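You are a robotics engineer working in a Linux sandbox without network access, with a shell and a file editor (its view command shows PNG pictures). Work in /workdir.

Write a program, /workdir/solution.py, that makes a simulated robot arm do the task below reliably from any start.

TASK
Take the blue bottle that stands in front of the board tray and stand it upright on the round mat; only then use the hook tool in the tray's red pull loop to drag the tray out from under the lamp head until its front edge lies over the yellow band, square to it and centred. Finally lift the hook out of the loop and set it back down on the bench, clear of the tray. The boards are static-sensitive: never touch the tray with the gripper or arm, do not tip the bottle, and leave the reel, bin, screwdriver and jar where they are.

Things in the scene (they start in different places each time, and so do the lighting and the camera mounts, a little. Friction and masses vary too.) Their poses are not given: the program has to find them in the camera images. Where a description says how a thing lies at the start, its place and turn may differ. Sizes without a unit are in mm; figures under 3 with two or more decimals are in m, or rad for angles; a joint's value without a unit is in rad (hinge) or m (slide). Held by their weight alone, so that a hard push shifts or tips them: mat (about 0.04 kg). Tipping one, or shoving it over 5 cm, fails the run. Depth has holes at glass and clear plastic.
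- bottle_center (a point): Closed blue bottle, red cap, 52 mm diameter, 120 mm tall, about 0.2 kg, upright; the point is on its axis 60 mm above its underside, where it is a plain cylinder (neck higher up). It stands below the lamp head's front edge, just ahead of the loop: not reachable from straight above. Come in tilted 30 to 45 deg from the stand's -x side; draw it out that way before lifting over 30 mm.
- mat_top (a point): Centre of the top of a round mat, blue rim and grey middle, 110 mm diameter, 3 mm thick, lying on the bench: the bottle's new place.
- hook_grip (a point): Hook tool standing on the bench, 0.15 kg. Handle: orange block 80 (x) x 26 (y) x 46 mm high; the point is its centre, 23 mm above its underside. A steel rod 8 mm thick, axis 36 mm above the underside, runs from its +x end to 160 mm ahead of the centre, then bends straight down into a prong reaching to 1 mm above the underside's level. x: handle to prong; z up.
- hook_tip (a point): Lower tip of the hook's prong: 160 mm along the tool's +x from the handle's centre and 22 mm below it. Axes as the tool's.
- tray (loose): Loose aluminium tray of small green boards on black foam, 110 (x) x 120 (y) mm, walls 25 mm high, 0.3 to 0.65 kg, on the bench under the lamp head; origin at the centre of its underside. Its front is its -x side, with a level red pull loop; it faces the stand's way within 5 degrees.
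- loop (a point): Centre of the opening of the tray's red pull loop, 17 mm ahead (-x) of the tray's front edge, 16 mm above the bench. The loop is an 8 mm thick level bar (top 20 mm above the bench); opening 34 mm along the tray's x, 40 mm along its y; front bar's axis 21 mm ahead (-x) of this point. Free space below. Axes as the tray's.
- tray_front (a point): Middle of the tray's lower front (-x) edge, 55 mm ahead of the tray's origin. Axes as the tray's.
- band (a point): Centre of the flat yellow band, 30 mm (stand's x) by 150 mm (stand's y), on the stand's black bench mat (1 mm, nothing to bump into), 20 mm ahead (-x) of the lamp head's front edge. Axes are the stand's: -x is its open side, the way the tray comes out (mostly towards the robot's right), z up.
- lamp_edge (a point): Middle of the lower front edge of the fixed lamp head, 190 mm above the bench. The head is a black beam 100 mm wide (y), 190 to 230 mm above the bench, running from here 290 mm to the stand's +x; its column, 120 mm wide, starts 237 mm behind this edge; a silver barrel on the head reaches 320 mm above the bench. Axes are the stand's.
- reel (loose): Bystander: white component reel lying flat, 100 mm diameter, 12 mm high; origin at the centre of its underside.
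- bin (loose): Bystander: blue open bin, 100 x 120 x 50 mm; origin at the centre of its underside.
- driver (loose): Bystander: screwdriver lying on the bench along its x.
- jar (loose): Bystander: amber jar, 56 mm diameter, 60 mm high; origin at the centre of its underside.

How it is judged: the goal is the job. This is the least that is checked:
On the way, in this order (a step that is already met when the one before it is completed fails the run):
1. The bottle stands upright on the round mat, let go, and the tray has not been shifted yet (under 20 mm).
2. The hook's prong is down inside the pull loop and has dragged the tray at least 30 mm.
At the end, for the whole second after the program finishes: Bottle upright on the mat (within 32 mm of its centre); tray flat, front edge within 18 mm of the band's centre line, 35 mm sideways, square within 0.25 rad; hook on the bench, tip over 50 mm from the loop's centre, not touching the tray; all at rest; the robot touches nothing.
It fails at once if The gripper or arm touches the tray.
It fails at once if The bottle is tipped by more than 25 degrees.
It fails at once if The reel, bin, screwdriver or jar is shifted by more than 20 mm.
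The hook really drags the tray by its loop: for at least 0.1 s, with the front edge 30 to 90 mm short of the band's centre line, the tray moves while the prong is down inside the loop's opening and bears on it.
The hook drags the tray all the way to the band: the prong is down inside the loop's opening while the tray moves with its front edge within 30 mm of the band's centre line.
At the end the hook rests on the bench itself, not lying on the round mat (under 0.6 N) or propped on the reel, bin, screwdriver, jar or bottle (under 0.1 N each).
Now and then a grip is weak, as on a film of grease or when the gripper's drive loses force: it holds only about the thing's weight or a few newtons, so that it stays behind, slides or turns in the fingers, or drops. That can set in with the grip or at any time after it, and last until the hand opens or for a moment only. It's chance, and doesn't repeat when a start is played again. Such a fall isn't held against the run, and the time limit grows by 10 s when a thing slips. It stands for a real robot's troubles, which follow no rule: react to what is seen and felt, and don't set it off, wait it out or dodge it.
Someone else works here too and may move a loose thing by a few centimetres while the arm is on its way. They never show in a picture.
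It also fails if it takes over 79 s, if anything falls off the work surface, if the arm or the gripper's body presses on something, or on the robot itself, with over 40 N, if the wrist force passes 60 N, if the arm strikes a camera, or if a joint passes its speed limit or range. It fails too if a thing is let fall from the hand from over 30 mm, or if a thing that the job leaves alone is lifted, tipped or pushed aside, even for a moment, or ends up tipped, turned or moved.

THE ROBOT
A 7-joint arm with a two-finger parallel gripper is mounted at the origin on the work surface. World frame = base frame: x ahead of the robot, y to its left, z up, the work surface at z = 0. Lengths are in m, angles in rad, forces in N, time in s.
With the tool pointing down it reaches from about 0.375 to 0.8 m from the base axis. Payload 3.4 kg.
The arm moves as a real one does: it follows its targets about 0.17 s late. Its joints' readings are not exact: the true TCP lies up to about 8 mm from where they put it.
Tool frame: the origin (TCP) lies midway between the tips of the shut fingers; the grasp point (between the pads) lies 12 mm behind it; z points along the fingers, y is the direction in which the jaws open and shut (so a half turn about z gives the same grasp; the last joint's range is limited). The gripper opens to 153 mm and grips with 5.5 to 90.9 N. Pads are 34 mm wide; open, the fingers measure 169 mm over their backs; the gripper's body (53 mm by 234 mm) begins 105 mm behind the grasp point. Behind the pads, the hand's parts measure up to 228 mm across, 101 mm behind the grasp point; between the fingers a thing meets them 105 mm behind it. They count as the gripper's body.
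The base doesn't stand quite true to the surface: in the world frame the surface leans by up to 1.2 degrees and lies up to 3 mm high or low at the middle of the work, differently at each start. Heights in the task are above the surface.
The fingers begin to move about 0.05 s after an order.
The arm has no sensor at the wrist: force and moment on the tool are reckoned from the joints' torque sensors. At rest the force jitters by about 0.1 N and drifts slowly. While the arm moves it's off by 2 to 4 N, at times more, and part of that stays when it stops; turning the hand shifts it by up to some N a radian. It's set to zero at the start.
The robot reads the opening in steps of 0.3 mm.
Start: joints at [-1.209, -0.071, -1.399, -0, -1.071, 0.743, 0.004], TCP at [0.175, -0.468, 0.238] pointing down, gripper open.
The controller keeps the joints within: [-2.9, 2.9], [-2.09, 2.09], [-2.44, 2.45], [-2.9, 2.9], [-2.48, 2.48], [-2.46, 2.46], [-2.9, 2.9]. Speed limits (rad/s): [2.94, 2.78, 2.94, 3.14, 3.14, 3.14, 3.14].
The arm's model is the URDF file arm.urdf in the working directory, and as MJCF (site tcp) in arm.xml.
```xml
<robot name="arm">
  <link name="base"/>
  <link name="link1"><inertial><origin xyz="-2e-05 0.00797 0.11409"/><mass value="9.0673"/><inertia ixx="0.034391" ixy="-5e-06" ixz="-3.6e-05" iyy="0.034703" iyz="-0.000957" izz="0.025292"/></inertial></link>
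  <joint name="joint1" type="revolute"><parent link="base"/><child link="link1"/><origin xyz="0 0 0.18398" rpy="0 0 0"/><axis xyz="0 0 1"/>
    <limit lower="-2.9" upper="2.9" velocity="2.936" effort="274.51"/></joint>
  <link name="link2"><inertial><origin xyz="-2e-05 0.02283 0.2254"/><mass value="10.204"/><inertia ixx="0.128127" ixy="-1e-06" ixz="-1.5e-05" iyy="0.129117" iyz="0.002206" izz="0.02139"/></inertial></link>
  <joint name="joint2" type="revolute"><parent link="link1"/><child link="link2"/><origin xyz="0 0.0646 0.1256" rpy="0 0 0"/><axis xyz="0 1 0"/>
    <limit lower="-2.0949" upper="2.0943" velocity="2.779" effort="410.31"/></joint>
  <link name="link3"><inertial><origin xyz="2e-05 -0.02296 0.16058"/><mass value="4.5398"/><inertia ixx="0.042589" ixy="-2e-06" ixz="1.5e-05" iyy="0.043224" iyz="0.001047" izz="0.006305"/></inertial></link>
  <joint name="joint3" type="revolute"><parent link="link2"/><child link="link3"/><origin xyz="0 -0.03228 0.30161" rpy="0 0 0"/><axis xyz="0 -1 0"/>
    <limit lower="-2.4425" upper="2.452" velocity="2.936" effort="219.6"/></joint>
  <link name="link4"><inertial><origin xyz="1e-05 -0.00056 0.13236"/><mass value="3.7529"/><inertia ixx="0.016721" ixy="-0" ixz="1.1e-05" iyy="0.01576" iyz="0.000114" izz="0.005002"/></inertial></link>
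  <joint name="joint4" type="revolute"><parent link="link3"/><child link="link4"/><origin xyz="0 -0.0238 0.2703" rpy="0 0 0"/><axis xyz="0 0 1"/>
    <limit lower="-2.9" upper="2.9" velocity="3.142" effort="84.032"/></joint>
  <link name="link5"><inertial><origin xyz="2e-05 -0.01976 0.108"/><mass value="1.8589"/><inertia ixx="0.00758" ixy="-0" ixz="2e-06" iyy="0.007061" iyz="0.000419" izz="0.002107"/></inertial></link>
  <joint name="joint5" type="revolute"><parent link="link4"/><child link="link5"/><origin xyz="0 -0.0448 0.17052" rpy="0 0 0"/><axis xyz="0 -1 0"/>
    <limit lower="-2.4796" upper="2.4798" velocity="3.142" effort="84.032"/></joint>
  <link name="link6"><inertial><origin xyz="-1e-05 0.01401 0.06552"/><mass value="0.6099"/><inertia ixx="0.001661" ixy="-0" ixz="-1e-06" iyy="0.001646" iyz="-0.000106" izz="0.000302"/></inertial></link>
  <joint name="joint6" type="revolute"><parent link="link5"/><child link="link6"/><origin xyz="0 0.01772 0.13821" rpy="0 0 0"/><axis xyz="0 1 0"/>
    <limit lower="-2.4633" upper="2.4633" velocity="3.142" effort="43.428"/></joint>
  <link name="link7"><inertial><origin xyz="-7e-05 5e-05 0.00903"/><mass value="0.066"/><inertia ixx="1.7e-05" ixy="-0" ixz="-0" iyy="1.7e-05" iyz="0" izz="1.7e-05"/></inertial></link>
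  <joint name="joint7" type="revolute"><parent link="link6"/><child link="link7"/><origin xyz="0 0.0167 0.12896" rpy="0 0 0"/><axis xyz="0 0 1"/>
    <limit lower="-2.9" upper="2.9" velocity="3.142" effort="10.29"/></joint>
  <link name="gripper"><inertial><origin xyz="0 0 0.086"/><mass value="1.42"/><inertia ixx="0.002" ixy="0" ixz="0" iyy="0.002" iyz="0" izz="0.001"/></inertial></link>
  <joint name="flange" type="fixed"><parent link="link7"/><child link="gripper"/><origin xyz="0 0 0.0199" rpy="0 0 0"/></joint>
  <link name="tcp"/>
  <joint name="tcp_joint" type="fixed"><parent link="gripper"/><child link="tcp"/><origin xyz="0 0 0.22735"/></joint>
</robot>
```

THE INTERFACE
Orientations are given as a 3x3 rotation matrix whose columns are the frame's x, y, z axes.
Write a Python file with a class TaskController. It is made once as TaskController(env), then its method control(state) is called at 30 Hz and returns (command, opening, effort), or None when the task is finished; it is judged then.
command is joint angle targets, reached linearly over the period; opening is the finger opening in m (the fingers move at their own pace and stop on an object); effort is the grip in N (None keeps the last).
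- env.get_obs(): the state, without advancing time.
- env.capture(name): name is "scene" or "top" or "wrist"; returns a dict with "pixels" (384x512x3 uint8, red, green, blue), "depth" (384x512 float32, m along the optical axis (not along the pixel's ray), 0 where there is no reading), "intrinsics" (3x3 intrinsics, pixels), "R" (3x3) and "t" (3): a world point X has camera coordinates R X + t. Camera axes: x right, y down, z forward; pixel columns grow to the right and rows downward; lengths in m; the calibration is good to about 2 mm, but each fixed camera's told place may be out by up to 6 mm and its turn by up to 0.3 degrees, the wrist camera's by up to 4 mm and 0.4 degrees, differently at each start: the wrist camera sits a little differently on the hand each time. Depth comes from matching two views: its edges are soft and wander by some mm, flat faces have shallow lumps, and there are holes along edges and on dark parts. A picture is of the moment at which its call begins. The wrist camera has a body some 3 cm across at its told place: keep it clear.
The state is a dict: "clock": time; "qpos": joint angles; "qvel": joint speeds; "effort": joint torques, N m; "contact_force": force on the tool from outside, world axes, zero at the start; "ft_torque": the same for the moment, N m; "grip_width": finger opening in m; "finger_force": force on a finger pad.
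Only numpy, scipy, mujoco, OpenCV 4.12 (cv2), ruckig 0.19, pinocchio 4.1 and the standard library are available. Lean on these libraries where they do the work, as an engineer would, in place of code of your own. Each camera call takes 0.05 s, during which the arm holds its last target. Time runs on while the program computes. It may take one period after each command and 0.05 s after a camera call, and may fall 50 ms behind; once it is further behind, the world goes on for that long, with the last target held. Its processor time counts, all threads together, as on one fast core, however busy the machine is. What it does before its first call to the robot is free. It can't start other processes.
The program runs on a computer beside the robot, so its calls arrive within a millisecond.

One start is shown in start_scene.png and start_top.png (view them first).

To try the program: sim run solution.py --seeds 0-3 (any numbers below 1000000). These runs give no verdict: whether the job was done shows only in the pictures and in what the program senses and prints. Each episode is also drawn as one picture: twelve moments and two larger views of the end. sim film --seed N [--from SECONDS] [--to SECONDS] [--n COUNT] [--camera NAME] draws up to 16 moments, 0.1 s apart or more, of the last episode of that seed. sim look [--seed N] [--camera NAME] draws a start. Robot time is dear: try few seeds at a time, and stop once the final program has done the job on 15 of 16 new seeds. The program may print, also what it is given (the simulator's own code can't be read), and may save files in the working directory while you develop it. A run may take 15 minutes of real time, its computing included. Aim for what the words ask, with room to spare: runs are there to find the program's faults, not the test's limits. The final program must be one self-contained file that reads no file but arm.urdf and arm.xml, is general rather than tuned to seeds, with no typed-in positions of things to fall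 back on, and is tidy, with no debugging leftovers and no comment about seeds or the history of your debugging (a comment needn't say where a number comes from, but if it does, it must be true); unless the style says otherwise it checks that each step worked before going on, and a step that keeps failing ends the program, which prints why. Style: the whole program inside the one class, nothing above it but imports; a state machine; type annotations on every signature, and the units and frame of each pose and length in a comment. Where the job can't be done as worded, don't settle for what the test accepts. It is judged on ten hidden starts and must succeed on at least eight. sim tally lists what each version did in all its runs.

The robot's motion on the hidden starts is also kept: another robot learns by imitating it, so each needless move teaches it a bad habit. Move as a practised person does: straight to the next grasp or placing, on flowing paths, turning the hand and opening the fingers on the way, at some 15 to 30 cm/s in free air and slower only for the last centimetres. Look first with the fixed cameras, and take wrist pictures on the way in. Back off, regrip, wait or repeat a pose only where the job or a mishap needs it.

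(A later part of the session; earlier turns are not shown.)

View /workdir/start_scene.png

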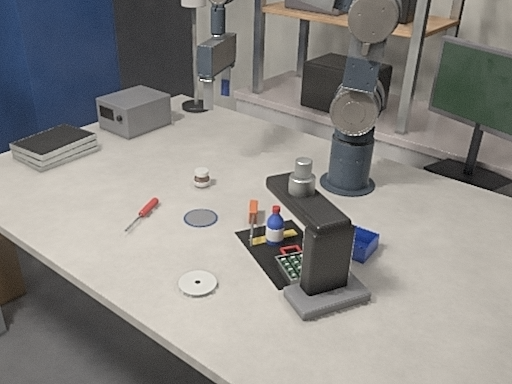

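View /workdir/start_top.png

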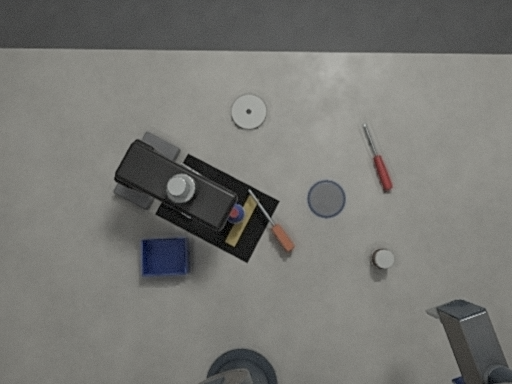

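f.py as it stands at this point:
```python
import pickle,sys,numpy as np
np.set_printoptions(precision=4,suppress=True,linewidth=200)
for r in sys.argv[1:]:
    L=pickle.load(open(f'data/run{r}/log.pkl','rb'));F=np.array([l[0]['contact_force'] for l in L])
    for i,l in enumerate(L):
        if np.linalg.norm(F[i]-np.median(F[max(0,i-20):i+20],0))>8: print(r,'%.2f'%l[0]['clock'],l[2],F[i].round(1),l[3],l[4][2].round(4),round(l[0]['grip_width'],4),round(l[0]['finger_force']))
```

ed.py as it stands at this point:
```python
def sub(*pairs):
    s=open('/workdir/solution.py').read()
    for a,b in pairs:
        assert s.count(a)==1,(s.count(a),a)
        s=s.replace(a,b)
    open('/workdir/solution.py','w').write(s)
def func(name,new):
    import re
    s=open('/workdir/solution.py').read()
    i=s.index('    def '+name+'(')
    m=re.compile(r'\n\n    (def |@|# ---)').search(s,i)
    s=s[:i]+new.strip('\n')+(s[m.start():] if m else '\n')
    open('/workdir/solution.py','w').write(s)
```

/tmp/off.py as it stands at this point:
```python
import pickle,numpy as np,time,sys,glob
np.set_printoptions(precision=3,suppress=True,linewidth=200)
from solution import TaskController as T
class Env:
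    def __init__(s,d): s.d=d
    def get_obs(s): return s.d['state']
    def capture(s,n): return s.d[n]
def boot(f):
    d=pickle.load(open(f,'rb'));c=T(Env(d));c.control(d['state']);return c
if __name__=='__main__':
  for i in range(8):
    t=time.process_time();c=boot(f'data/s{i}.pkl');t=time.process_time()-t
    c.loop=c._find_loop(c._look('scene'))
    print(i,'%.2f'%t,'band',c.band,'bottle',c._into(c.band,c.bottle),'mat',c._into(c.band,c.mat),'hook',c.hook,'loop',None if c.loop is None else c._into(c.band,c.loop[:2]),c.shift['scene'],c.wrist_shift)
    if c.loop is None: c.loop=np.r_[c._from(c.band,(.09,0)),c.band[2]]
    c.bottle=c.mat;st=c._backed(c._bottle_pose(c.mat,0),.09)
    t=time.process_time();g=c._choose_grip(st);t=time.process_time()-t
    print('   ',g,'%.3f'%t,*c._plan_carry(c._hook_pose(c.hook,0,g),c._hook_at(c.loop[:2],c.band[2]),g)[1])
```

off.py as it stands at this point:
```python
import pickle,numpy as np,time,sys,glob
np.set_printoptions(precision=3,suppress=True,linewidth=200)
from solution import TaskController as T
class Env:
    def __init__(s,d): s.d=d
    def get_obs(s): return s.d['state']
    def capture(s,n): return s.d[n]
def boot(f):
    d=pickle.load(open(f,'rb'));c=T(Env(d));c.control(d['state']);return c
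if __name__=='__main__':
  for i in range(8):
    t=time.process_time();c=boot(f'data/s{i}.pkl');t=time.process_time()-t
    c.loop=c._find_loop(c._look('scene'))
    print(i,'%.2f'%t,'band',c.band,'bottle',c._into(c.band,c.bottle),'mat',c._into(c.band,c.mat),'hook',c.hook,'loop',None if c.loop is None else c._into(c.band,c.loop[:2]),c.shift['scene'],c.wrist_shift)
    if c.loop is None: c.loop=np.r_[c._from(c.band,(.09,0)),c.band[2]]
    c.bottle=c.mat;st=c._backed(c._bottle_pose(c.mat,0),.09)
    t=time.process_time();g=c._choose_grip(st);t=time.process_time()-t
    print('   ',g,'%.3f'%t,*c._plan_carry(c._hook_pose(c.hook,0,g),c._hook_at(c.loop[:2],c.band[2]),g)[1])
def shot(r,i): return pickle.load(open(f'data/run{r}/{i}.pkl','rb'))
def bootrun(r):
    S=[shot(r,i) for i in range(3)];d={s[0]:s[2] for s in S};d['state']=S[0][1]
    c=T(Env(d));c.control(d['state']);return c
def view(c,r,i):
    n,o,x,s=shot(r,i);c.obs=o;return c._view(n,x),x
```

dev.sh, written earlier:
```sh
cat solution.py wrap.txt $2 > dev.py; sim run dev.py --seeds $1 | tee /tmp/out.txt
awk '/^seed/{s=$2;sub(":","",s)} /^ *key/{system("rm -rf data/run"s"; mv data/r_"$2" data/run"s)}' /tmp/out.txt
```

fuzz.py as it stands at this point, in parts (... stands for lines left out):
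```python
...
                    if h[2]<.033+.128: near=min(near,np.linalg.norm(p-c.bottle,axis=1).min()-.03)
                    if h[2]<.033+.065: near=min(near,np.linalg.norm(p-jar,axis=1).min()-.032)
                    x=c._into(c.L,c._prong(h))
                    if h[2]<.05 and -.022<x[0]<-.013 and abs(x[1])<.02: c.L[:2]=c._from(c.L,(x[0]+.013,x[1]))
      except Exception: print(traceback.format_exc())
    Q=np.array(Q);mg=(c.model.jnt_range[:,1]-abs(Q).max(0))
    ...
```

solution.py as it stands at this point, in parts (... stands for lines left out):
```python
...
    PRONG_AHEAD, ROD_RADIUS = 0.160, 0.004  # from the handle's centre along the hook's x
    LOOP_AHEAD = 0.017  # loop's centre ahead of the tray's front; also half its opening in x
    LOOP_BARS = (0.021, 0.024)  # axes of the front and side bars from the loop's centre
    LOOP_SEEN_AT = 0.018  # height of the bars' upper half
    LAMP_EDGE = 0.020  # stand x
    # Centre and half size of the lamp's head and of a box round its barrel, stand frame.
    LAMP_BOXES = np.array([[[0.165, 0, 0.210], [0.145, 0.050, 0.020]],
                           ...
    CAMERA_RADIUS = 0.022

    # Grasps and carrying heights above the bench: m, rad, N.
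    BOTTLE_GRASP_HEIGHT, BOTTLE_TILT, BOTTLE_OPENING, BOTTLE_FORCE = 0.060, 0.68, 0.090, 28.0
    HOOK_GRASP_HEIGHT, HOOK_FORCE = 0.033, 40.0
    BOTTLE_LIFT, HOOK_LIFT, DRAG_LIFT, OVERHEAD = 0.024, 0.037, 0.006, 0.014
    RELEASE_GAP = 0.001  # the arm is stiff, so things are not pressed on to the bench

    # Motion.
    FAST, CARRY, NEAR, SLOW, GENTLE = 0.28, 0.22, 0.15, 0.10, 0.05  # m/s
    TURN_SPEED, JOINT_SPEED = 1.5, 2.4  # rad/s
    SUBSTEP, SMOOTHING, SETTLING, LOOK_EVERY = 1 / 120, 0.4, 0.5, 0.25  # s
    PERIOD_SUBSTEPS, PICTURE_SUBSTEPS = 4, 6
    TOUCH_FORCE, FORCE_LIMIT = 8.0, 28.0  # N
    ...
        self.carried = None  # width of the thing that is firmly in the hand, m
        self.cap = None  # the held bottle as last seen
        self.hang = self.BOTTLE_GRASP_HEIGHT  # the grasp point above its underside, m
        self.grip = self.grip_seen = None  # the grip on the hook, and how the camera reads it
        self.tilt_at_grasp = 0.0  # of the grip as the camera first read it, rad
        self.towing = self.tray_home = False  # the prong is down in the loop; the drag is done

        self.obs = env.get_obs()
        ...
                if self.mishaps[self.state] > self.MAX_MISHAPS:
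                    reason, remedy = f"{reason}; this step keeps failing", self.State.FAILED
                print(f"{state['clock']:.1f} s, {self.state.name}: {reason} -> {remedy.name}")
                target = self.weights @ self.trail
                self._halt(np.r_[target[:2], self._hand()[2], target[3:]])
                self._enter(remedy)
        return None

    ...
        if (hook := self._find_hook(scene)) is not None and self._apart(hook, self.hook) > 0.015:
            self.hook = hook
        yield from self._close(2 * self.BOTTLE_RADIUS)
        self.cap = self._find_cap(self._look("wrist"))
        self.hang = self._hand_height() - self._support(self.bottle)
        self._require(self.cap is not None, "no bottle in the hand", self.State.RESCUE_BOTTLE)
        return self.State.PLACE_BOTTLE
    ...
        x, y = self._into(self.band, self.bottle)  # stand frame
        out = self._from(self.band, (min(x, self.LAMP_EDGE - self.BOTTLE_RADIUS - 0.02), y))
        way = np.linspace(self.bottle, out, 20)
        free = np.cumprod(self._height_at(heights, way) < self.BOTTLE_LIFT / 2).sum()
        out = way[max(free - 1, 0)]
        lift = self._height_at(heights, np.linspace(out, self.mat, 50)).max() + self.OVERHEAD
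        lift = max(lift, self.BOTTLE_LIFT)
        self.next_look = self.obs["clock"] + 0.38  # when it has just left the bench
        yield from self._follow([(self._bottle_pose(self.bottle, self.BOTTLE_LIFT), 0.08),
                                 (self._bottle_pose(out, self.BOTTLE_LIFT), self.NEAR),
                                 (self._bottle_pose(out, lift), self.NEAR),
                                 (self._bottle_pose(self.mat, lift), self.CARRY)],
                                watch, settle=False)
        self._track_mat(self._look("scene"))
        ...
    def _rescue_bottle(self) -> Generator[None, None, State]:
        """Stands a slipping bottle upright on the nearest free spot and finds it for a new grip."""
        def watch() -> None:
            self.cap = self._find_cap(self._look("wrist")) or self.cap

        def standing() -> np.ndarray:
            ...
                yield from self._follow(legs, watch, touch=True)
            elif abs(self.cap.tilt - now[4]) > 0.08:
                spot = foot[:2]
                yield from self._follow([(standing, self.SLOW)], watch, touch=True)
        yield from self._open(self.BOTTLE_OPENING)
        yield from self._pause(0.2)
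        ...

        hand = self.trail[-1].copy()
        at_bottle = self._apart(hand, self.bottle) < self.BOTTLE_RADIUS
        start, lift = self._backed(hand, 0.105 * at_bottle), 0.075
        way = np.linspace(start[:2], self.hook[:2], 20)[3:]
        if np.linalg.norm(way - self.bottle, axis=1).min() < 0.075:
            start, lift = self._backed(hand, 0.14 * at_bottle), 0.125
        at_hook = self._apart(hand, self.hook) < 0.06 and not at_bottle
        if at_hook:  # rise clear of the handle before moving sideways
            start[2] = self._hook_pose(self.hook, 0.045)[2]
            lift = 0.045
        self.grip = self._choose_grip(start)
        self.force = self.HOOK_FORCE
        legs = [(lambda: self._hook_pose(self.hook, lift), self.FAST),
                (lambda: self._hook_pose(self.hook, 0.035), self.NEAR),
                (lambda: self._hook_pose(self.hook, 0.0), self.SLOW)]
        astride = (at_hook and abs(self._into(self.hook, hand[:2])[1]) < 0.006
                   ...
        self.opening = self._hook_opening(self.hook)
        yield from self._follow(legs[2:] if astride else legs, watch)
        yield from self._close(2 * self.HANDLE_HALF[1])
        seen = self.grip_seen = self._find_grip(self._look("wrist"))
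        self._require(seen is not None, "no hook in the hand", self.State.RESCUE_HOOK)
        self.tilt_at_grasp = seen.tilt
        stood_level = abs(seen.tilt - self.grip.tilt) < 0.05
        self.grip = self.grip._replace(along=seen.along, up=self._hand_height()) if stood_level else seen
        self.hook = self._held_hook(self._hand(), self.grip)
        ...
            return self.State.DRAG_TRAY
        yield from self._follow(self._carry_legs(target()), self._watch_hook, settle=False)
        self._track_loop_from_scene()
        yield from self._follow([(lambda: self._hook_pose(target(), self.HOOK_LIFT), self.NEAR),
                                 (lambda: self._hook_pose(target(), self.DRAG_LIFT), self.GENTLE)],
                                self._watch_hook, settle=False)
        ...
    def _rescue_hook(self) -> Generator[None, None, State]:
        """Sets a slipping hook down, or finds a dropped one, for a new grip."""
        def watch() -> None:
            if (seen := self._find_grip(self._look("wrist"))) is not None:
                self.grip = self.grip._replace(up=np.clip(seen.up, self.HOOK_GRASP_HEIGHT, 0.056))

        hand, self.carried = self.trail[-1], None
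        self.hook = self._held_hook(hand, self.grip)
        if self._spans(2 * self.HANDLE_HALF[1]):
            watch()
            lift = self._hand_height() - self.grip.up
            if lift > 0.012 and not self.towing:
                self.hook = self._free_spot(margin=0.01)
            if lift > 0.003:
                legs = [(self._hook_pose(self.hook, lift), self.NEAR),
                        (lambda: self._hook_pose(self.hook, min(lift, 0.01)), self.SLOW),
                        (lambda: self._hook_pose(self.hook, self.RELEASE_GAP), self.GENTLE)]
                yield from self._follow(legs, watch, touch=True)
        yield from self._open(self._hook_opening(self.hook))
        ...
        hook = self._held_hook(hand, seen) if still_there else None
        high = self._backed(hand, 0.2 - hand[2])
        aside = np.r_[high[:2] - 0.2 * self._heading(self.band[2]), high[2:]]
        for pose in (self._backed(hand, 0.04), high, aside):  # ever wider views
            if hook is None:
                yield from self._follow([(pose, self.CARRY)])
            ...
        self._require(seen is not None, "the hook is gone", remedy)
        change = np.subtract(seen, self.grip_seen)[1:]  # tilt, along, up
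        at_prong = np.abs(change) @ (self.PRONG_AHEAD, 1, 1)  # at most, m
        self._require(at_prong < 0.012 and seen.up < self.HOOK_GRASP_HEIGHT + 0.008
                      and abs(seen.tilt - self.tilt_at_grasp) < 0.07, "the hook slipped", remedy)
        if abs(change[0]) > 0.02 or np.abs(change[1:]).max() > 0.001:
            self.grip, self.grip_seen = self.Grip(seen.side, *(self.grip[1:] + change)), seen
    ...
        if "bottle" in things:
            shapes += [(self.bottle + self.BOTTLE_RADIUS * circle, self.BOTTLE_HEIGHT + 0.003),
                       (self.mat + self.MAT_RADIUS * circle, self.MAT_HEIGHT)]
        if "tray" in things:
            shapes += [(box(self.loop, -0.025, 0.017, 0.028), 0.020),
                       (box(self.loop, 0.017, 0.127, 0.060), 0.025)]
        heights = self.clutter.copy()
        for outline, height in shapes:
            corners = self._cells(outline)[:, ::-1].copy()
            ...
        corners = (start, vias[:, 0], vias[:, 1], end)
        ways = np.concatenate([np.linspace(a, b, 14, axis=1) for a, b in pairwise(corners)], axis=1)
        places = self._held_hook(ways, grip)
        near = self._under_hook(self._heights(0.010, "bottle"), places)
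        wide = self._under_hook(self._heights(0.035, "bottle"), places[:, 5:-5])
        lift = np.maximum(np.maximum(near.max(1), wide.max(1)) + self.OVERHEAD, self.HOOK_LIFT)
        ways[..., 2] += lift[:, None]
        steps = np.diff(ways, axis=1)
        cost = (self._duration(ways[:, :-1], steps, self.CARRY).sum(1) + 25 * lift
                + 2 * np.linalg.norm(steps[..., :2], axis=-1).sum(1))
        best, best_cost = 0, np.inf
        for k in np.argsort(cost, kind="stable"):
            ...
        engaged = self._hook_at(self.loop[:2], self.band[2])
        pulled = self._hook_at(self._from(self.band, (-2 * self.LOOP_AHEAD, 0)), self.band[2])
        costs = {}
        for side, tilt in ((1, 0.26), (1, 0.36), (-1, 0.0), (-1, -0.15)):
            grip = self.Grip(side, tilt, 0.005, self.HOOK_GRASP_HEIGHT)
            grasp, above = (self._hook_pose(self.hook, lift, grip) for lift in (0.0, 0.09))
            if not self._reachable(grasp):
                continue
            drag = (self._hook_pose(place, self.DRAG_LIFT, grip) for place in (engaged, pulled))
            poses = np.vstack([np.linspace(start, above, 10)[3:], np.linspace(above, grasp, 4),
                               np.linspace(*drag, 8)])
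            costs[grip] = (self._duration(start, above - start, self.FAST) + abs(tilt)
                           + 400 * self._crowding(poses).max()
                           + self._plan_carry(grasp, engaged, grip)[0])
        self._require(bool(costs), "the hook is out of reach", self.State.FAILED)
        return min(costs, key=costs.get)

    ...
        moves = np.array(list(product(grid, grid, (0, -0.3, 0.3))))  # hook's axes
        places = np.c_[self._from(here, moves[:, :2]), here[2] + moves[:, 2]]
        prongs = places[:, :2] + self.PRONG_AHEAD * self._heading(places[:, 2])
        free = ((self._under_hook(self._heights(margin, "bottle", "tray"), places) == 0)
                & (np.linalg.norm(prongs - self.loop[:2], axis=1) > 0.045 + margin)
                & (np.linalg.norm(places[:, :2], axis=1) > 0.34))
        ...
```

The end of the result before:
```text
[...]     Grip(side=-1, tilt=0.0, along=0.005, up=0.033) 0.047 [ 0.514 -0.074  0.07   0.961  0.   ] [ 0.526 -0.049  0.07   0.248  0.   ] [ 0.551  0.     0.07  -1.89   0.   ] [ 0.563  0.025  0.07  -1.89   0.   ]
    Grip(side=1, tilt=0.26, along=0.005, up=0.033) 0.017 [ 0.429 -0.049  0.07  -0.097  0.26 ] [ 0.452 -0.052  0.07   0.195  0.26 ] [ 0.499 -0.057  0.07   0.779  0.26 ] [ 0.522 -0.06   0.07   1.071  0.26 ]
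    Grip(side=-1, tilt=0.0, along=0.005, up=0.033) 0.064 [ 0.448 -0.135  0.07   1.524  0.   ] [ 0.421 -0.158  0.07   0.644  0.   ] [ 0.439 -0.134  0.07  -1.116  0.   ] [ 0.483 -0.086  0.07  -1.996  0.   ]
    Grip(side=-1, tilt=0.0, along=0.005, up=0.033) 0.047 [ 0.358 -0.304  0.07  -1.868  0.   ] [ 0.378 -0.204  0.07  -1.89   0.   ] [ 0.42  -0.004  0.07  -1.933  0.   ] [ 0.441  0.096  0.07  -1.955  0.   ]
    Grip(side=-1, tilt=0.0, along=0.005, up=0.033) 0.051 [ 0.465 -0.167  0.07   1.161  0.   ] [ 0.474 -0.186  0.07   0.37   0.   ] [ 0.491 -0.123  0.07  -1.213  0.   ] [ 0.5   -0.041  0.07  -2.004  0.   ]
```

```bash
cd /workdir; cat > tamper.txt <<'E'

B2=TaskController
PLANS={'0.05433':[('PLACE_BOTTLE',0.0,'grease'),('ENGAGE_LOOP',1.1,'drop')],
       '0.03242':[('PLACE_BOTTLE',1.3,'drop'),('STOW_HOOK',0.55,'drop')],
       '0.06716':[('PLACE_BOTTLE',1.0,'weak'),('DRAG_TRAY',0.9,'grease')]}
class TaskController(B2):
    plan=None; act=None; t0=0
    def _enter(s,st): s.t0=s.obs['clock']; super()._enter(st)
    def _holds(s,w): return s._spans(w) if s.act=='grease' else super()._holds(w)
    def tamper(s,st,r):
        if r is None: return r
        if s.plan is None: s.plan=PLANS["%.5f"%abs(s.spy.shots[0][2]['t'][0])]
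        if s.plan and s.state.name==s.plan[0][0] and st['clock']>=s.t0+s.plan[0][1]:
            s.act=s.plan.pop(0)[2]; s.w=st['grip_width']+.0015; s.ta=st['clock']; print('inject',s.act,round(s.ta,2))
        if r[1]>0 or (s.act=='drop' and st['clock']>s.ta+.2): s.act=None
        if s.act=='weak': return r[0],0.,5.5
        if s.act: return r[0],s.w,r[2]
        return r
E
bash dev.sh 0-2 tamper.txt; python3 f.py 0 1 2
```

```text
seed 0: ran (19.65 s, 0.05 s of it while the program computed)
  peaks (forces smoothed over 0.04 s; joint_speed as a share of its limit): {'wrist_N': 4.48, 'joint_speed': 0.37}
  printed:
    inject grease 4.15
    4.6 s, PLACE_BOTTLE: the bottle slipped -> RESCUE_BOTTLE
    inject drop 13.3
    13.4 s, ENGAGE_LOOP: the grip gave way -> RESCUE_HOOK
    18.2 s, RESCUE_HOOK: no standing hook is to be seen -> FAILED
    key 0.05433
seed 1: ran (24.58 s)
  peaks (forces smoothed over 0.04 s; joint_speed as a share of its limit): {'wrist_N': 36.6, 'joint_speed': 0.62}
  printed:
    inject drop 5.5
    5.6 s, PLACE_BOTTLE: the grip gave way -> RESCUE_BOTTLE
    6.0 s, RESCUE_BOTTLE: the hand ran into something -> RESCUE_BOTTLE
    inject drop 18.18
    18.2 s, STOW_HOOK: the grip gave way -> RESCUE_HOOK
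    23.2 s, RESCUE_HOOK: no standing hook is to be seen -> FAILED
    key 0.03242
seed 2: ran (22.3 s)
  peaks (forces smoothed over 0.04 s; joint_speed as a share of its limit): {'wrist_N': 3.99, 'joint_speed': 0.5}; upsets: ['mat was moved 19 mm at 5.7 s']
  printed:
    inject weak 4.78
    4.8 s, PLACE_BOTTLE: the grip gave way -> RESCUE_BOTTLE
    inject grease 15.3
    15.5 s, DRAG_TRAY: the hook slipped -> RESCUE_HOOK
    Done: bottle 6 mm from the mat's centre, tray front (2, 1) mm and -0.03 rad from the band, prong 75 mm from the loop.
    key 0.06716
seed 0 drawn, picture: /workdir/pics/film_26_0.png
seed 1 drawn, picture: /workdir/pics/film_26_1.png
seed 2 drawn, picture: /workdir/pics/film_26_2.png
3 run
1 5.90 RESCUE_BOTTLE [-3.4  4.1 21.9] [ 0.6069 -0.0995  0.0833  1.3924  0.6821] 0.0758 0.0477 29
1 5.93 RESCUE_BOTTLE [-4.3  5.  24.8] [ 0.6071 -0.0987  0.0833  1.3933  0.6843] 0.0761 0.0477 29
1 5.97 RESCUE_BOTTLE [-6.   3.9 32.1] [ 0.6072 -0.0982  0.0833  1.394   0.6858] 0.0833 0.0477 30
1 6.05 RESCUE_BOTTLE [-6.6  2.1 41.8] [ 0.6072 -0.098   0.0831  1.3948  0.6851] 0.0833 0.0477 31
1 13.38 TAKE_HOOK [-0.   1.2  8.8] [ 0.4437 -0.3142  0.036  -1.2427  0.0011] 0.0355 0.0259 40
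1 13.42 ENGAGE_LOOP [-0.1  1.2  8.4] [ 0.4437 -0.3142  0.036  -1.2426  0.0011] 0.0356 0.0259 40
1 16.28 DRAG_TRAY [-0.7 10.  -2.3] [ 0.545  -0.0338  0.0402 -1.7472 -0.0005] 0.0407 0.0259 40
```

```bash
cd /workdir; awk '$1>5.2&&$1<8.5' data/run1/txt | cut -c1-90; awk '$1>13' data/run0/txt| cut -c1-90; awk '$1>18' data/run1/txt| cut -c1-90; sim film --seed 0 --from 13.2 --to 15.4 --n 12 --camera wrist; sim film --seed 1 --from 18.1 --to 20.3 --n 12 --camera wrist
```

```text
5.42 #15 wrist _find_cap [-0.037  -0.0003 -0.047   0.697 ] floor [-0.0079 -0.0095] 0.0000
5.42 #15 wrist _find_loop [0.576  0.1357 1.3813] floor [-0.0079 -0.0095] 0.0000
5.57 === RESCUE_BOTTLE [ 0.5952 -0.067   0.0848  1.3911  0.68  ]
5.57 #16 wrist _find_cap [-0.0369 -0.0001 -0.047   0.6941] floor [-0.008  -0.0075] -0.0000
5.72 #17 wrist _find_cap [-0.0206 -0.0052 -0.0305  0.5776] floor [-0.0083 -0.0065] -0.0001
5.97 === RESCUE_BOTTLE [ 0.6072 -0.0982  0.0833  1.394   0.6858]
5.97 #18 wrist _find_cap [-0.0334 -0.007  -0.0218  0.7405] floor [-0.008  -0.0065] -0.0001
6.48 #19 wrist _find_bottle [ 0.5981 -0.0888] floor [-0.008  -0.0068] -0.0000
6.48 === TAKE_BOTTLE [ 0.6067 -0.0978  0.0831  1.395   0.6857]
6.57 #20 wrist _find_band [0.558  0.0407 1.3971] floor [-0.0081 -0.0066] -0.0000
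6.57 #20 wrist _find_hook None floor [-0.0081 -0.0066] -0.0000
6.57 #20 wrist _find_bottle [ 0.5981 -0.0888] floor [-0.0081 -0.0066] -0.0000
6.85 #21 wrist _find_band [0.5581 0.0408 1.3955] floor [-0.0083 -0.0062] -0.0001
6.85 #21 wrist _find_hook None floor [-0.0083 -0.0062] -0.0001
6.85 #21 wrist _find_bottle [ 0.5982 -0.0889] floor [-0.0083 -0.0062] -0.0001
7.13 #22 wrist _find_band [0.5579 0.0411 1.3947] floor [-0.008  -0.0065] 0.0001
7.13 #22 wrist _find_hook None floor [-0.008  -0.0065] 0.0001
7.13 #22 wrist _find_bottle [ 0.5982 -0.0887] floor [-0.008  -0.0065] 0.0001
7.32 #23 scene _find_mat [ 0.6398 -0.1911] floor [-0.008  -0.0065] 0.0001
7.32 #23 scene _find_hook None floor [-0.008  -0.0065] 0.0001
7.63 #24 wrist _find_cap [-0.0373 -0.0002 -0.0469  0.6917] floor [-0.0079 -0.0064] 0.0001
7.63 === PLACE_BOTTLE [ 0.5982 -0.0889  0.0601  1.397   0.68  ]
8.05 #25 wrist _find_cap [-0.0374 -0.0002 -0.0468  0.6945] floor [-0.0081 -0.0064] 0.0001
8.05 #25 wrist _find_loop None floor [-0.0081 -0.0064] 0.0001
8.33 #26 wrist _find_cap [-0.0373 -0.0001 -0.0468  0.6829] floor [-0.0079 -0.0062] -0.0000
8.33 #26 wrist _find_loop None floor [-0.0079 -0.0062] -0.0000
8.48 #27 scene _find_mat [ 0.638  -0.1923] floor [-0.0079 -0.0062] 0.0001
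13.12 #43 wrist _find_grip [1.     0.2576 0.0048 0.0327] floor [-0.0151 -0.0053] -0.0051
13.37 === RESCUE_HOOK [ 0.4842 -0.0845  0.0652  1.5217  0.2569]
13.37 #44 wrist _find_grip [1.     0.2617 0.0046 0.0329] floor [-0.0156 -0.0044] -0.0054
13.37 #44 wrist _free_spot [ 0.4847 -0.0519  1.3764] floor [-0.0156 -0.0044] -0.0054
13.45 #45 wrist _find_grip [1.     0.2732 0.0044 0.0245] floor [-0.0157 -0.0045] -0.0054
13.73 #46 wrist _find_grip None floor [-0.0159 -0.0048] -0.0055
14.02 #47 wrist _find_grip None floor [-0.0154 -0.0043] -0.0053
14.30 #48 wrist _find_grip None floor [-0.0153 -0.0039] -0.0053
14.88 #49 wrist _find_grip None floor [-0.0152 -0.0037] -0.0053
15.57 #50 wrist _find_hook None floor [-0.016  -0.0046] -0.0055
15.62 #51 top _find_hook None floor [-0.016  -0.0046] -0.0055
16.73 #52 wrist _find_hook None floor [-0.0167 -0.0045] -0.0061
16.78 #53 top _find_hook None floor [-0.0167 -0.0045] -0.0061
18.20 #54 wrist _find_hook None floor [-0.0171 -0.0022] -0.0053
18.25 #55 top _find_hook None floor [-0.0171 -0.0022] -0.0053
18.25 === FAILED [ 0.3811 -0.2649  0.1941  1.3748  0.2609]
18.10 #60 wrist _find_grip [-1.      0.0055  0.0027  0.0331] floor [-0.0092 -0.0051] 0.001
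18.25 === RESCUE_HOOK [ 0.5219 -0.1544  0.072  -1.7435  0.0006]
18.25 #61 wrist _find_grip [-1.      0.0027  0.0024  0.0332] floor [-0.0092 -0.0049] 0.001
18.25 #61 wrist _free_spot [ 0.5024 -0.2154 -4.8894] floor [-0.0092 -0.0049] 0.0016
18.40 #62 wrist _find_grip None floor [-0.0093 -0.0041] 0.0018
18.68 #63 wrist _find_grip None floor [-0.0094 -0.004 ] 0.0019
18.97 #64 wrist _find_grip None floor [-0.0095 -0.0038] 0.0020
19.25 #65 wrist _find_grip None floor [-0.0096 -0.0033] 0.0021
19.90 #66 wrist _find_grip None floor [-0.0096 -0.0034] 0.0021
20.58 #67 wrist _find_hook None floor [-0.0096 -0.0034] 0.0020
20.63 #68 top _find_hook None floor [-0.0096 -0.0034] 0.0020
21.72 #69 wrist _find_hook None floor [-0.0096 -0.0037] 0.0016
21.77 #70 top _find_hook None floor [-0.0096 -0.0037] 0.0016
23.18 #71 wrist _find_hook None floor [-0.0099  0.0004] 0.0023
23.23 #72 top _find_hook None floor [-0.0099  0.0004] 0.0023
23.23 === FAILED [ 0.4676 -0.4084  0.1997 -1.7487  0.0001]
picture: /workdir/pics/part_0_0.png
picture: /workdir/pics/part_1_1.png
```

View /workdir/pics/part_0_0.png

View /workdir/pics/part_1_1.png

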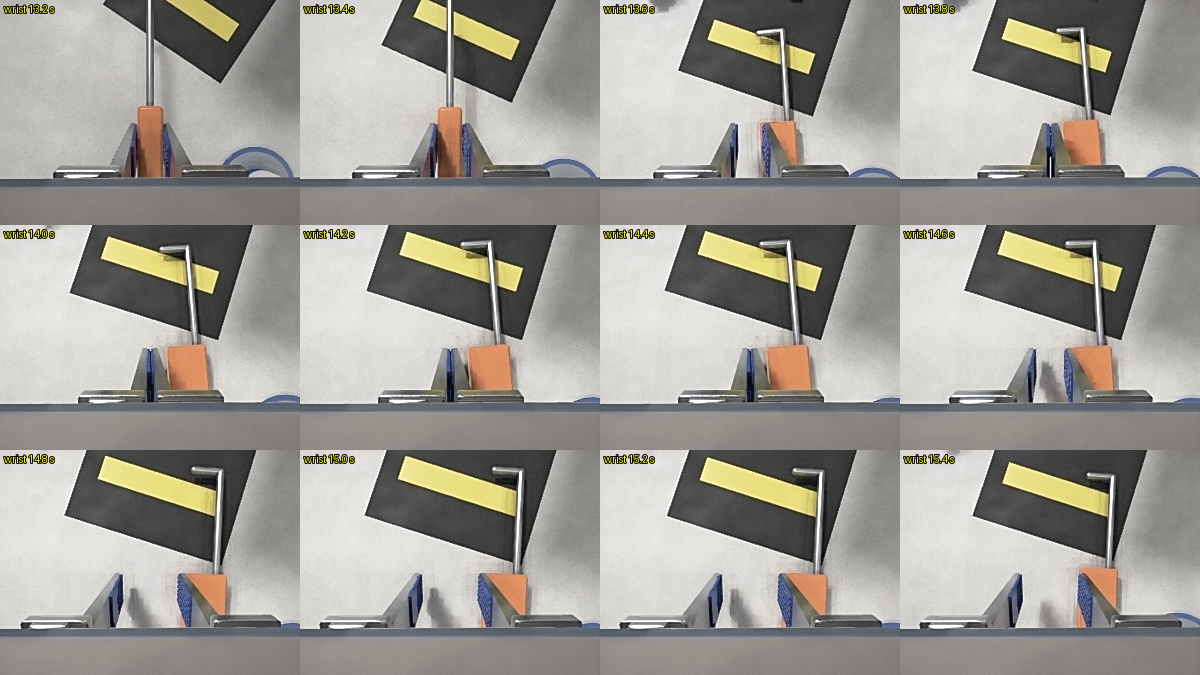

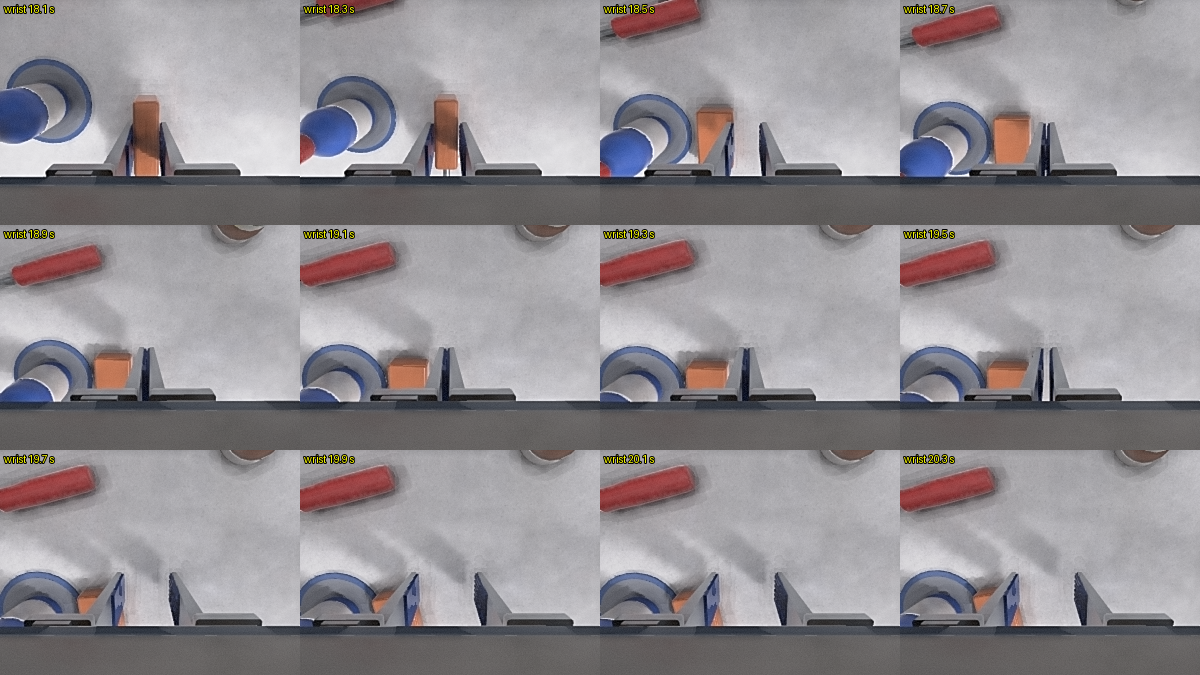

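```bash
cd /workdir; cat > e8.py <<'E'
from ed import *
sub(('0.090, 28.0','0.090, 22.0'),
('''    HOOK_GRASP_HEIGHT, HOOK_FORCE = 0.033, 40.0
    BOTTLE_LIFT, HOOK_LIFT, DRAG_LIFT, OVERHEAD = 0.024, 0.037, 0.006, 0.014
''','''    HOOK_GRASP_HEIGHTS, HOOK_FORCE = (0.024, 0.033), 40.0  # the higher clears a bottle close by
    CARRY_LIFT, DRAG_LIFT, OVERHEAD = 0.016, 0.006, 0.013
'''),
('''    LOOP_SEEN_AT = 0.018  # height of the bars' upper half
''','''    LOOP_HEIGHT, LOOP_SEEN_AT = 0.020, 0.018  # the bars' top; the middle of their upper half
'''),
('''                target = self.weights @ self.trail
                self._halt(np.r_[target[:2], self._hand()[2], target[3:]])
''','''                hand = self._hand()  # the arm lags, so it needs part of the way to its target to stop
                self._halt(hand + (self.weights @ self.trail - hand) * (0.7, 0.7, 0, 0.7, 0.7))
'''),
('''        free = np.cumprod(self._height_at(heights, way) < self.BOTTLE_LIFT / 2).sum()''','''        free = np.cumprod(self._height_at(heights, way) == 0).sum()'''),
('max(lift, self.BOTTLE_LIFT)','max(lift, self.CARRY_LIFT)'),
('(self.bottle, self.BOTTLE_LIFT), 0.08)','(self.bottle, self.CARRY_LIFT), self.GENTLE)'),
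('(out, self.BOTTLE_LIFT)','(out, self.CARRY_LIFT)'),
('+ 0.38  #','+ 0.4  #'),
('''        yield from self._follow([(lambda: self._hook_pose(target(), self.HOOK_LIFT), self.NEAR),''','''        over = self.LOOP_HEIGHT + self.OVERHEAD
        yield from self._follow([(lambda: self._hook_pose(target(), over), self.NEAR),'''),
('''        if "tray" in things:
            shapes += [(box(self.loop, -0.025, 0.017, 0.028), 0.020),
                       (box(self.loop, 0.017, 0.127, 0.060), 0.025)]
''','''        if "loop" in things:
            shapes += [(box(self.loop, -0.025, 0.017, 0.028), self.LOOP_HEIGHT)]
        if "tray" in things:
            shapes += [(box(self.loop, 0.017, 0.127, 0.060), 0.025)]
'''),('"bottle", "tray")','"bottle", "loop", "tray")'),
('''        near = self._under_hook(self._heights(0.010, "bottle"), places)
        wide = self._under_hook(self._heights(0.035, "bottle"), places[:, 5:-5])
        lift = np.maximum(np.maximum(near.max(1), wide.max(1)) + self.OVERHEAD, self.HOOK_LIFT)
        ways[..., 2] += lift[:, None]
''','''        below = self._under_hook(self._heights(0.010, "bottle", "loop"), places)
        below[:, 5:-5] = self._under_hook(self._heights(0.035, "bottle", "loop"), places[:, 5:-5])
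        needs = np.maximum(below.reshape(-1, 3, 14).max(2) + self.OVERHEAD, self.CARRY_LIFT)  # per leg
        lifts = [needs[:, max(k - 1, 0):k + 1].max(1) for k in range(4)]  # per corner
        ways[..., 2] += np.hstack([np.linspace(a, b, 14, axis=1) for a, b in pairwise(lifts)])
'''),('+ 25 * lift\n','+ 25 * needs.max(1)\n'),
('''        for side, tilt in ((1, 0.26), (1, 0.36), (-1, 0.0), (-1, -0.15)):
            grip = self.Grip(side, tilt, 0.005, self.HOOK_GRASP_HEIGHT)
''','''        leans = ((1, 0.26), (-1, 0.0), (1, 0.36), (-1, -0.15))  # the camera must miss the lamp
        for up, (side, tilt) in product(self.HOOK_GRASP_HEIGHTS, leans):
            grip = self.Grip(side, tilt, 0.005, up)
'''),
('''            if not self._reachable(grasp):
                continue
''',''),
('''            costs[grip] = (self._duration(start, above - start, self.FAST) + abs(tilt)
                           + 400 * self._crowding(poses).max()
                           + self._plan_carry(grasp, engaged, grip)[0])
''','''            cost = (self._duration(start, above - start, self.FAST) + abs(tilt) + 50 * up
                    + 400 * self._crowding(poses).max())
            if cost + 1.5 < min(costs.values(), default=np.inf) and self._reachable(grasp):
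                costs[grip] = cost + self._plan_carry(grasp, engaged, grip)[0]
'''),
('''seen.up < self.HOOK_GRASP_HEIGHT + 0.008
                      and abs(seen.tilt - self.tilt_at_grasp) < 0.07,''','''seen.up - self.grip_first.up < 0.008
                      and abs(seen.tilt - self.grip_first.tilt) < 0.07,'''),
('at_prong < 0.012','at_prong < 0.009'),
('''        self.tilt_at_grasp = seen.tilt
''',''),('seen = self.grip_seen = self._find','seen = self.grip_first = self.grip_seen = self._find'),
('''        self.grip = self.grip_seen = None  # the grip on the hook, and how the camera reads it
        self.tilt_at_grasp = 0.0  # of the grip as the camera first read it, rad
''','''        self.grip = None  # on the hook
        self.grip_first = self.grip_seen = None  # as the camera read it at the grasp; and last
'''),
# rescues
('''        self.cap = self._find_cap(self._look("wrist"))
        if self.cap is not None and 0.012''','''        yield from self._pause(self.STOPPING)
        self.cap = self._find_cap(self._look("wrist"))
        if self.cap is not None and 0.012'''),
('''self.NEAR),
                        (lambda: standing() + (0, 0, 0.008, 0, 0), self.SLOW), (standing, self.GENTLE)]''','''self.NEAR), (standing, self.GENTLE)]'''),
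('''[(standing, self.SLOW)]''','''[(standing, self.GENTLE)]'''),
('''                self.grip = self.grip._replace(up=np.clip(seen.up, self.HOOK_GRASP_HEIGHT, 0.056))
''','''                self.grip = self.grip._replace(up=np.clip(seen.up, self.grip.up, 0.056))
'''),
('''            if (seen := self._find_grip(self._look("wrist"))) is not None:
''','''            self._require(self._spans(2 * self.HANDLE_HALF[1]), "the hook fell", self.state)
            if (seen := self._find_grip(self._look("wrist"))) is not None:
'''),
('''        self.hook = self._held_hook(hand, self.grip)
        if self._spans''','''        self.hook = self._held_hook(hand, self.grip)
        yield from self._pause(self.STOPPING)
        if self._spans'''),
('''                        (lambda: self._hook_pose(self.hook, min(lift, 0.01)), self.SLOW),
''',''),
('if lift > 0.012 and not self.towing','if lift > 0.008 and not self.towing'),
('''    SUBSTEP, SMOOTHING, SETTLING, LOOK_EVERY = 1 / 120, 0.4, 0.5, 0.25  # s''','''    SUBSTEP, SMOOTHING, SETTLING, STOPPING, LOOK_EVERY = 1 / 120, 0.4, 0.5, 0.12, 0.25  # s'''),
('''            start[2] = self._hook_pose(self.hook, 0.045)[2]
            lift = 0.045
''','''            lift = 0.05
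            start[2] = self._hook_pose(self.hook, lift)[2]
'''),
('at_bottle), 0.075','at_bottle), 0.085'),('at_bottle), 0.125','at_bottle), 0.135'),
('(self.hook, 0.035), self.NEAR','(self.hook, 0.042), self.NEAR'),
('self._backed(hand, 0.04), high','self._backed(hand, 0.05), high'),
)
E
python3 e8.py; sed -i 's/h\[2\]-.033/h[2]-c.grip.up/; s/h\[2\]<.033+/h[2]<c.grip.up+/; s/h\[2\]<.05 and/h[2]<c.grip.up+.017 and/' fuzz.py; export OMP_NUM_THREADS=1 OPENBLAS_NUM_THREADS=1; python3 fuzz.py; python3 off.py | grep Grip
```

```text
16 t=16.3 hook[ 0.401 -0.157 -0.582] st[-0.249  0.025] band[0.542 0.049 1.07 ] m[-0.126 -0.115] grip(1, 0.26) crowd=0.008DRAG_TRAY lift=0.033 near=0.041 fing=0.023 mg3=0.09 
33 t=20.1 hook[ 0.487 -0.314  0.164] st[-0.422 -0.118] band[0.505 0.124 1.258] m[-0.236 -0.131] grip(-1, 0.0) crowd=0.000TAKE_HOOK lift=0.136 near=0.101 fing=0.023 mg3=0.40 
44 t=17.7 hook[ 0.42  -0.048  2.68 ] st[-0.068  0.019] band[0.462 0.009 1.2  ] m[-0.132 -0.301] grip(-1, 0.0) crowd=0.043TAKE_HOOK lift=0.033 near=0.047 fing=0.023 mg3=0.44 
55 t=18.5 hook[ 0.449 -0.269 -1.189] st[-0.335 -0.133] band[0.501 0.088 1.048] m[-0.245 -0.234] grip(1, 0.36) crowd=0.000TAKE_HOOK lift=0.033 near=0.046 fing=0.023 mg3=0.04 
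85 t=18.8 hook[ 0.494 -0.072 -2.843] st[-0.073 -0.061] band[0.477 0.021 1.049] m[-0.142 -0.183] grip(-1, 0.0) crowd=0.029ENGAGE_LOOP lift=0.136 near=0.105 fing=0.023 mg3=0.38 
89 t=17.3 hook[ 0.367 -0.056 -0.129] st[-0.203  0.022] band[0.467 0.122 1.168] m[-0.247 -0.215] grip(1, 0.26) crowd=0.000TAKE_HOOK lift=0.033 near=0.090 fing=0.023 mg3=0.09 
92 t=16.4 hook[ 0.501 -0.032  2.456] st[-0.04   0.086] band[ 0.594 -0.042  1.031] m[-0.158 -0.142] grip(-1, 0.0) crowd=0.031ENGAGE_LOOP lift=0.033 near=0.111 fing=0.023 mg3=0.57 
117 t=17.7 hook[ 0.463 -0.226 -0.161] st[-0.325 -0.095] band[0.494 0.111 1.194] m[-0.204 -0.143] grip(1, 0.26) crowd=0.002DRAG_TRAY lift=0.136 near=0.066 fing=0.023 mg3=0.36 
126 t=17.5 hook[ 0.37  -0.11  -0.158] st[-0.276 -0.073] band[0.441 0.167 1.058] m[-0.222 -0.418] grip(1, 0.26) crowd=0.000TAKE_HOOK lift=0.033 near=0.164 fing=0.023 mg3=0.07 
136 t=20.2 hook[ 0.479 -0.237  0.033] st[-0.386 -0.13 ] band[0.531 0.167 1.12 ] m[-0.208 -0.124] grip(-1, 0.0) crowd=0.000TAKE_HOOK lift=0.136 near=0.094 fing=0.023 mg7=0.24 
151 t=18.5 hook[ 0.467 -0.058 -3.01 ] st[-0.103  0.038] band[0.529 0.033 1.328] m[-0.151 -0.156] grip(-1, 0.0) crowd=0.013ENGAGE_LOOP lift=0.136 near=0.117 fing=0.023 mg3=0.52 
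163 t=17.7 hook[ 0.505 -0.194 -1.046] st[-0.167  0.031] band[ 0.585 -0.044  1.269] m[-0.129 -0.122] grip(-1, 0.0) crowd=0.000TAKE_HOOK lift=0.073 near=0.046 fing=0.023 mg7=0.44 
176 t=17.5 hook[ 0.469 -0.225  0.194] st[-0.341 -0.131] band[0.505 0.139 1.106] m[-0.189 -0.155] grip(1, 0.26) crowd=0.000TAKE_HOOK lift=0.136 near=0.041 fing=0.023 mg3=0.30 
246 t=17.5 hook[ 0.353 -0.057 -1.177] st[-0.149  0.076] band[0.494 0.033 1.045] m[-0.182 -0.144] grip(1, 0.26) crowd=0.002DRAG_TRAY lift=0.033 near=0.051 fing=0.023 mg3=0.05 
266 t=16.7 hook[ 0.364 -0.054  0.12 ] st[-0.127  0.094] band[0.477 0.056 1.413] m[-0.222 -0.127] grip(1, 0.26) crowd=0.008DRAG_TRAY lift=0.033 near=0.097 fing=0.023 mg3=0.11 
269 t=18.1 hook[ 0.488 -0.057 -2.953] st[-0.103 -0.04 ] band[0.496 0.053 1.131] m[-0.18  -0.287] grip(-1, 0.0) crowd=0.009ENGAGE_LOOP lift=0.033 near=0.114 fing=0.023 mg3=0.40 
293 t=17.9 hook[ 0.515 -0.249 -0.428] st[-0.303 -0.143] band[0.522 0.086 1.111] m[-0.136 -0.154] grip(1, 0.26) crowd=0.000TAKE_HOOK lift=0.136 near=0.123 fing=0.023 mg3=0.39 
17
    Grip(side=1, tilt=0.26, along=0.005, up=0.024) 0.070 [ 0.486 -0.199  0.04   1.99   0.26 ] [ 0.49  -0.14   0.057  1.756  0.26 ] [ 0.5   -0.023  0.057  1.287  0.26 ] [0.505 0.035 0.057 1.052 0.26 ]
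    Grip(side=-1, tilt=0.0, along=0.005, up=0.033) 0.059 [ 0.445 -0.302  0.049 -1.242  0.   ] [ 0.471 -0.228  0.049 -1.371  0.   ] [ 0.523 -0.081  0.066 -1.631  0.   ] [ 0.549 -0.007  0.066 -1.76   0.   ]
    Grip(side=1, tilt=0.26, along=0.005, up=0.024) 0.038 [ 0.397 -0.257  0.04   0.408  0.26 ] [ 0.412 -0.215  0.057  0.575  0.26 ] [ 0.442 -0.129  0.057  0.909  0.26 ] [ 0.457 -0.087  0.057  1.076  0.26 ]
    Grip(side=-1, tilt=0.0, along=0.005, up=0.024) 0.064 [ 0.514 -0.074  0.04   0.961  0.   ] [ 0.526 -0.049  0.057  0.248  0.   ] [ 0.551  0.     0.057 -1.89   0.   ] [ 0.563  0.025  0.057 -1.89   0.   ]
    Grip(side=1, tilt=0.26, along=0.005, up=0.024) 0.017 [ 0.429 -0.049  0.04  -0.097  0.26 ] [ 0.452 -0.052  0.057  0.195  0.26 ] [ 0.499 -0.057  0.057  0.779  0.26 ] [ 0.522 -0.06   0.057  1.071  0.26 ]
    Grip(side=-1, tilt=0.0, along=0.005, up=0.024) 0.091 [ 0.448 -0.135  0.048  1.524  0.   ] [ 0.421 -0.158  0.048  0.644  0.   ] [ 0.439 -0.134  0.057 -1.116  0.   ] [ 0.483 -0.086  0.057 -1.996  0.   ]
    Grip(side=-1, tilt=0.0, along=0.005, up=0.033) 0.074 [ 0.358 -0.304  0.049 -1.868  0.   ] [ 0.378 -0.204  0.049 -1.89   0.   ] [ 0.42  -0.004  0.066 -1.933  0.   ] [ 0.441  0.096  0.066 -1.955  0.   ]
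    Grip(side=-1, tilt=0.0, along=0.005, up=0.024) 0.082 [ 0.465 -0.167  0.04   1.161  0.   ] [ 0.474 -0.186  0.04   0.37   0.   ] [ 0.491 -0.123  0.057 -1.213  0.   ] [ 0.5   -0.041  0.057 -2.004  0.   ]
```

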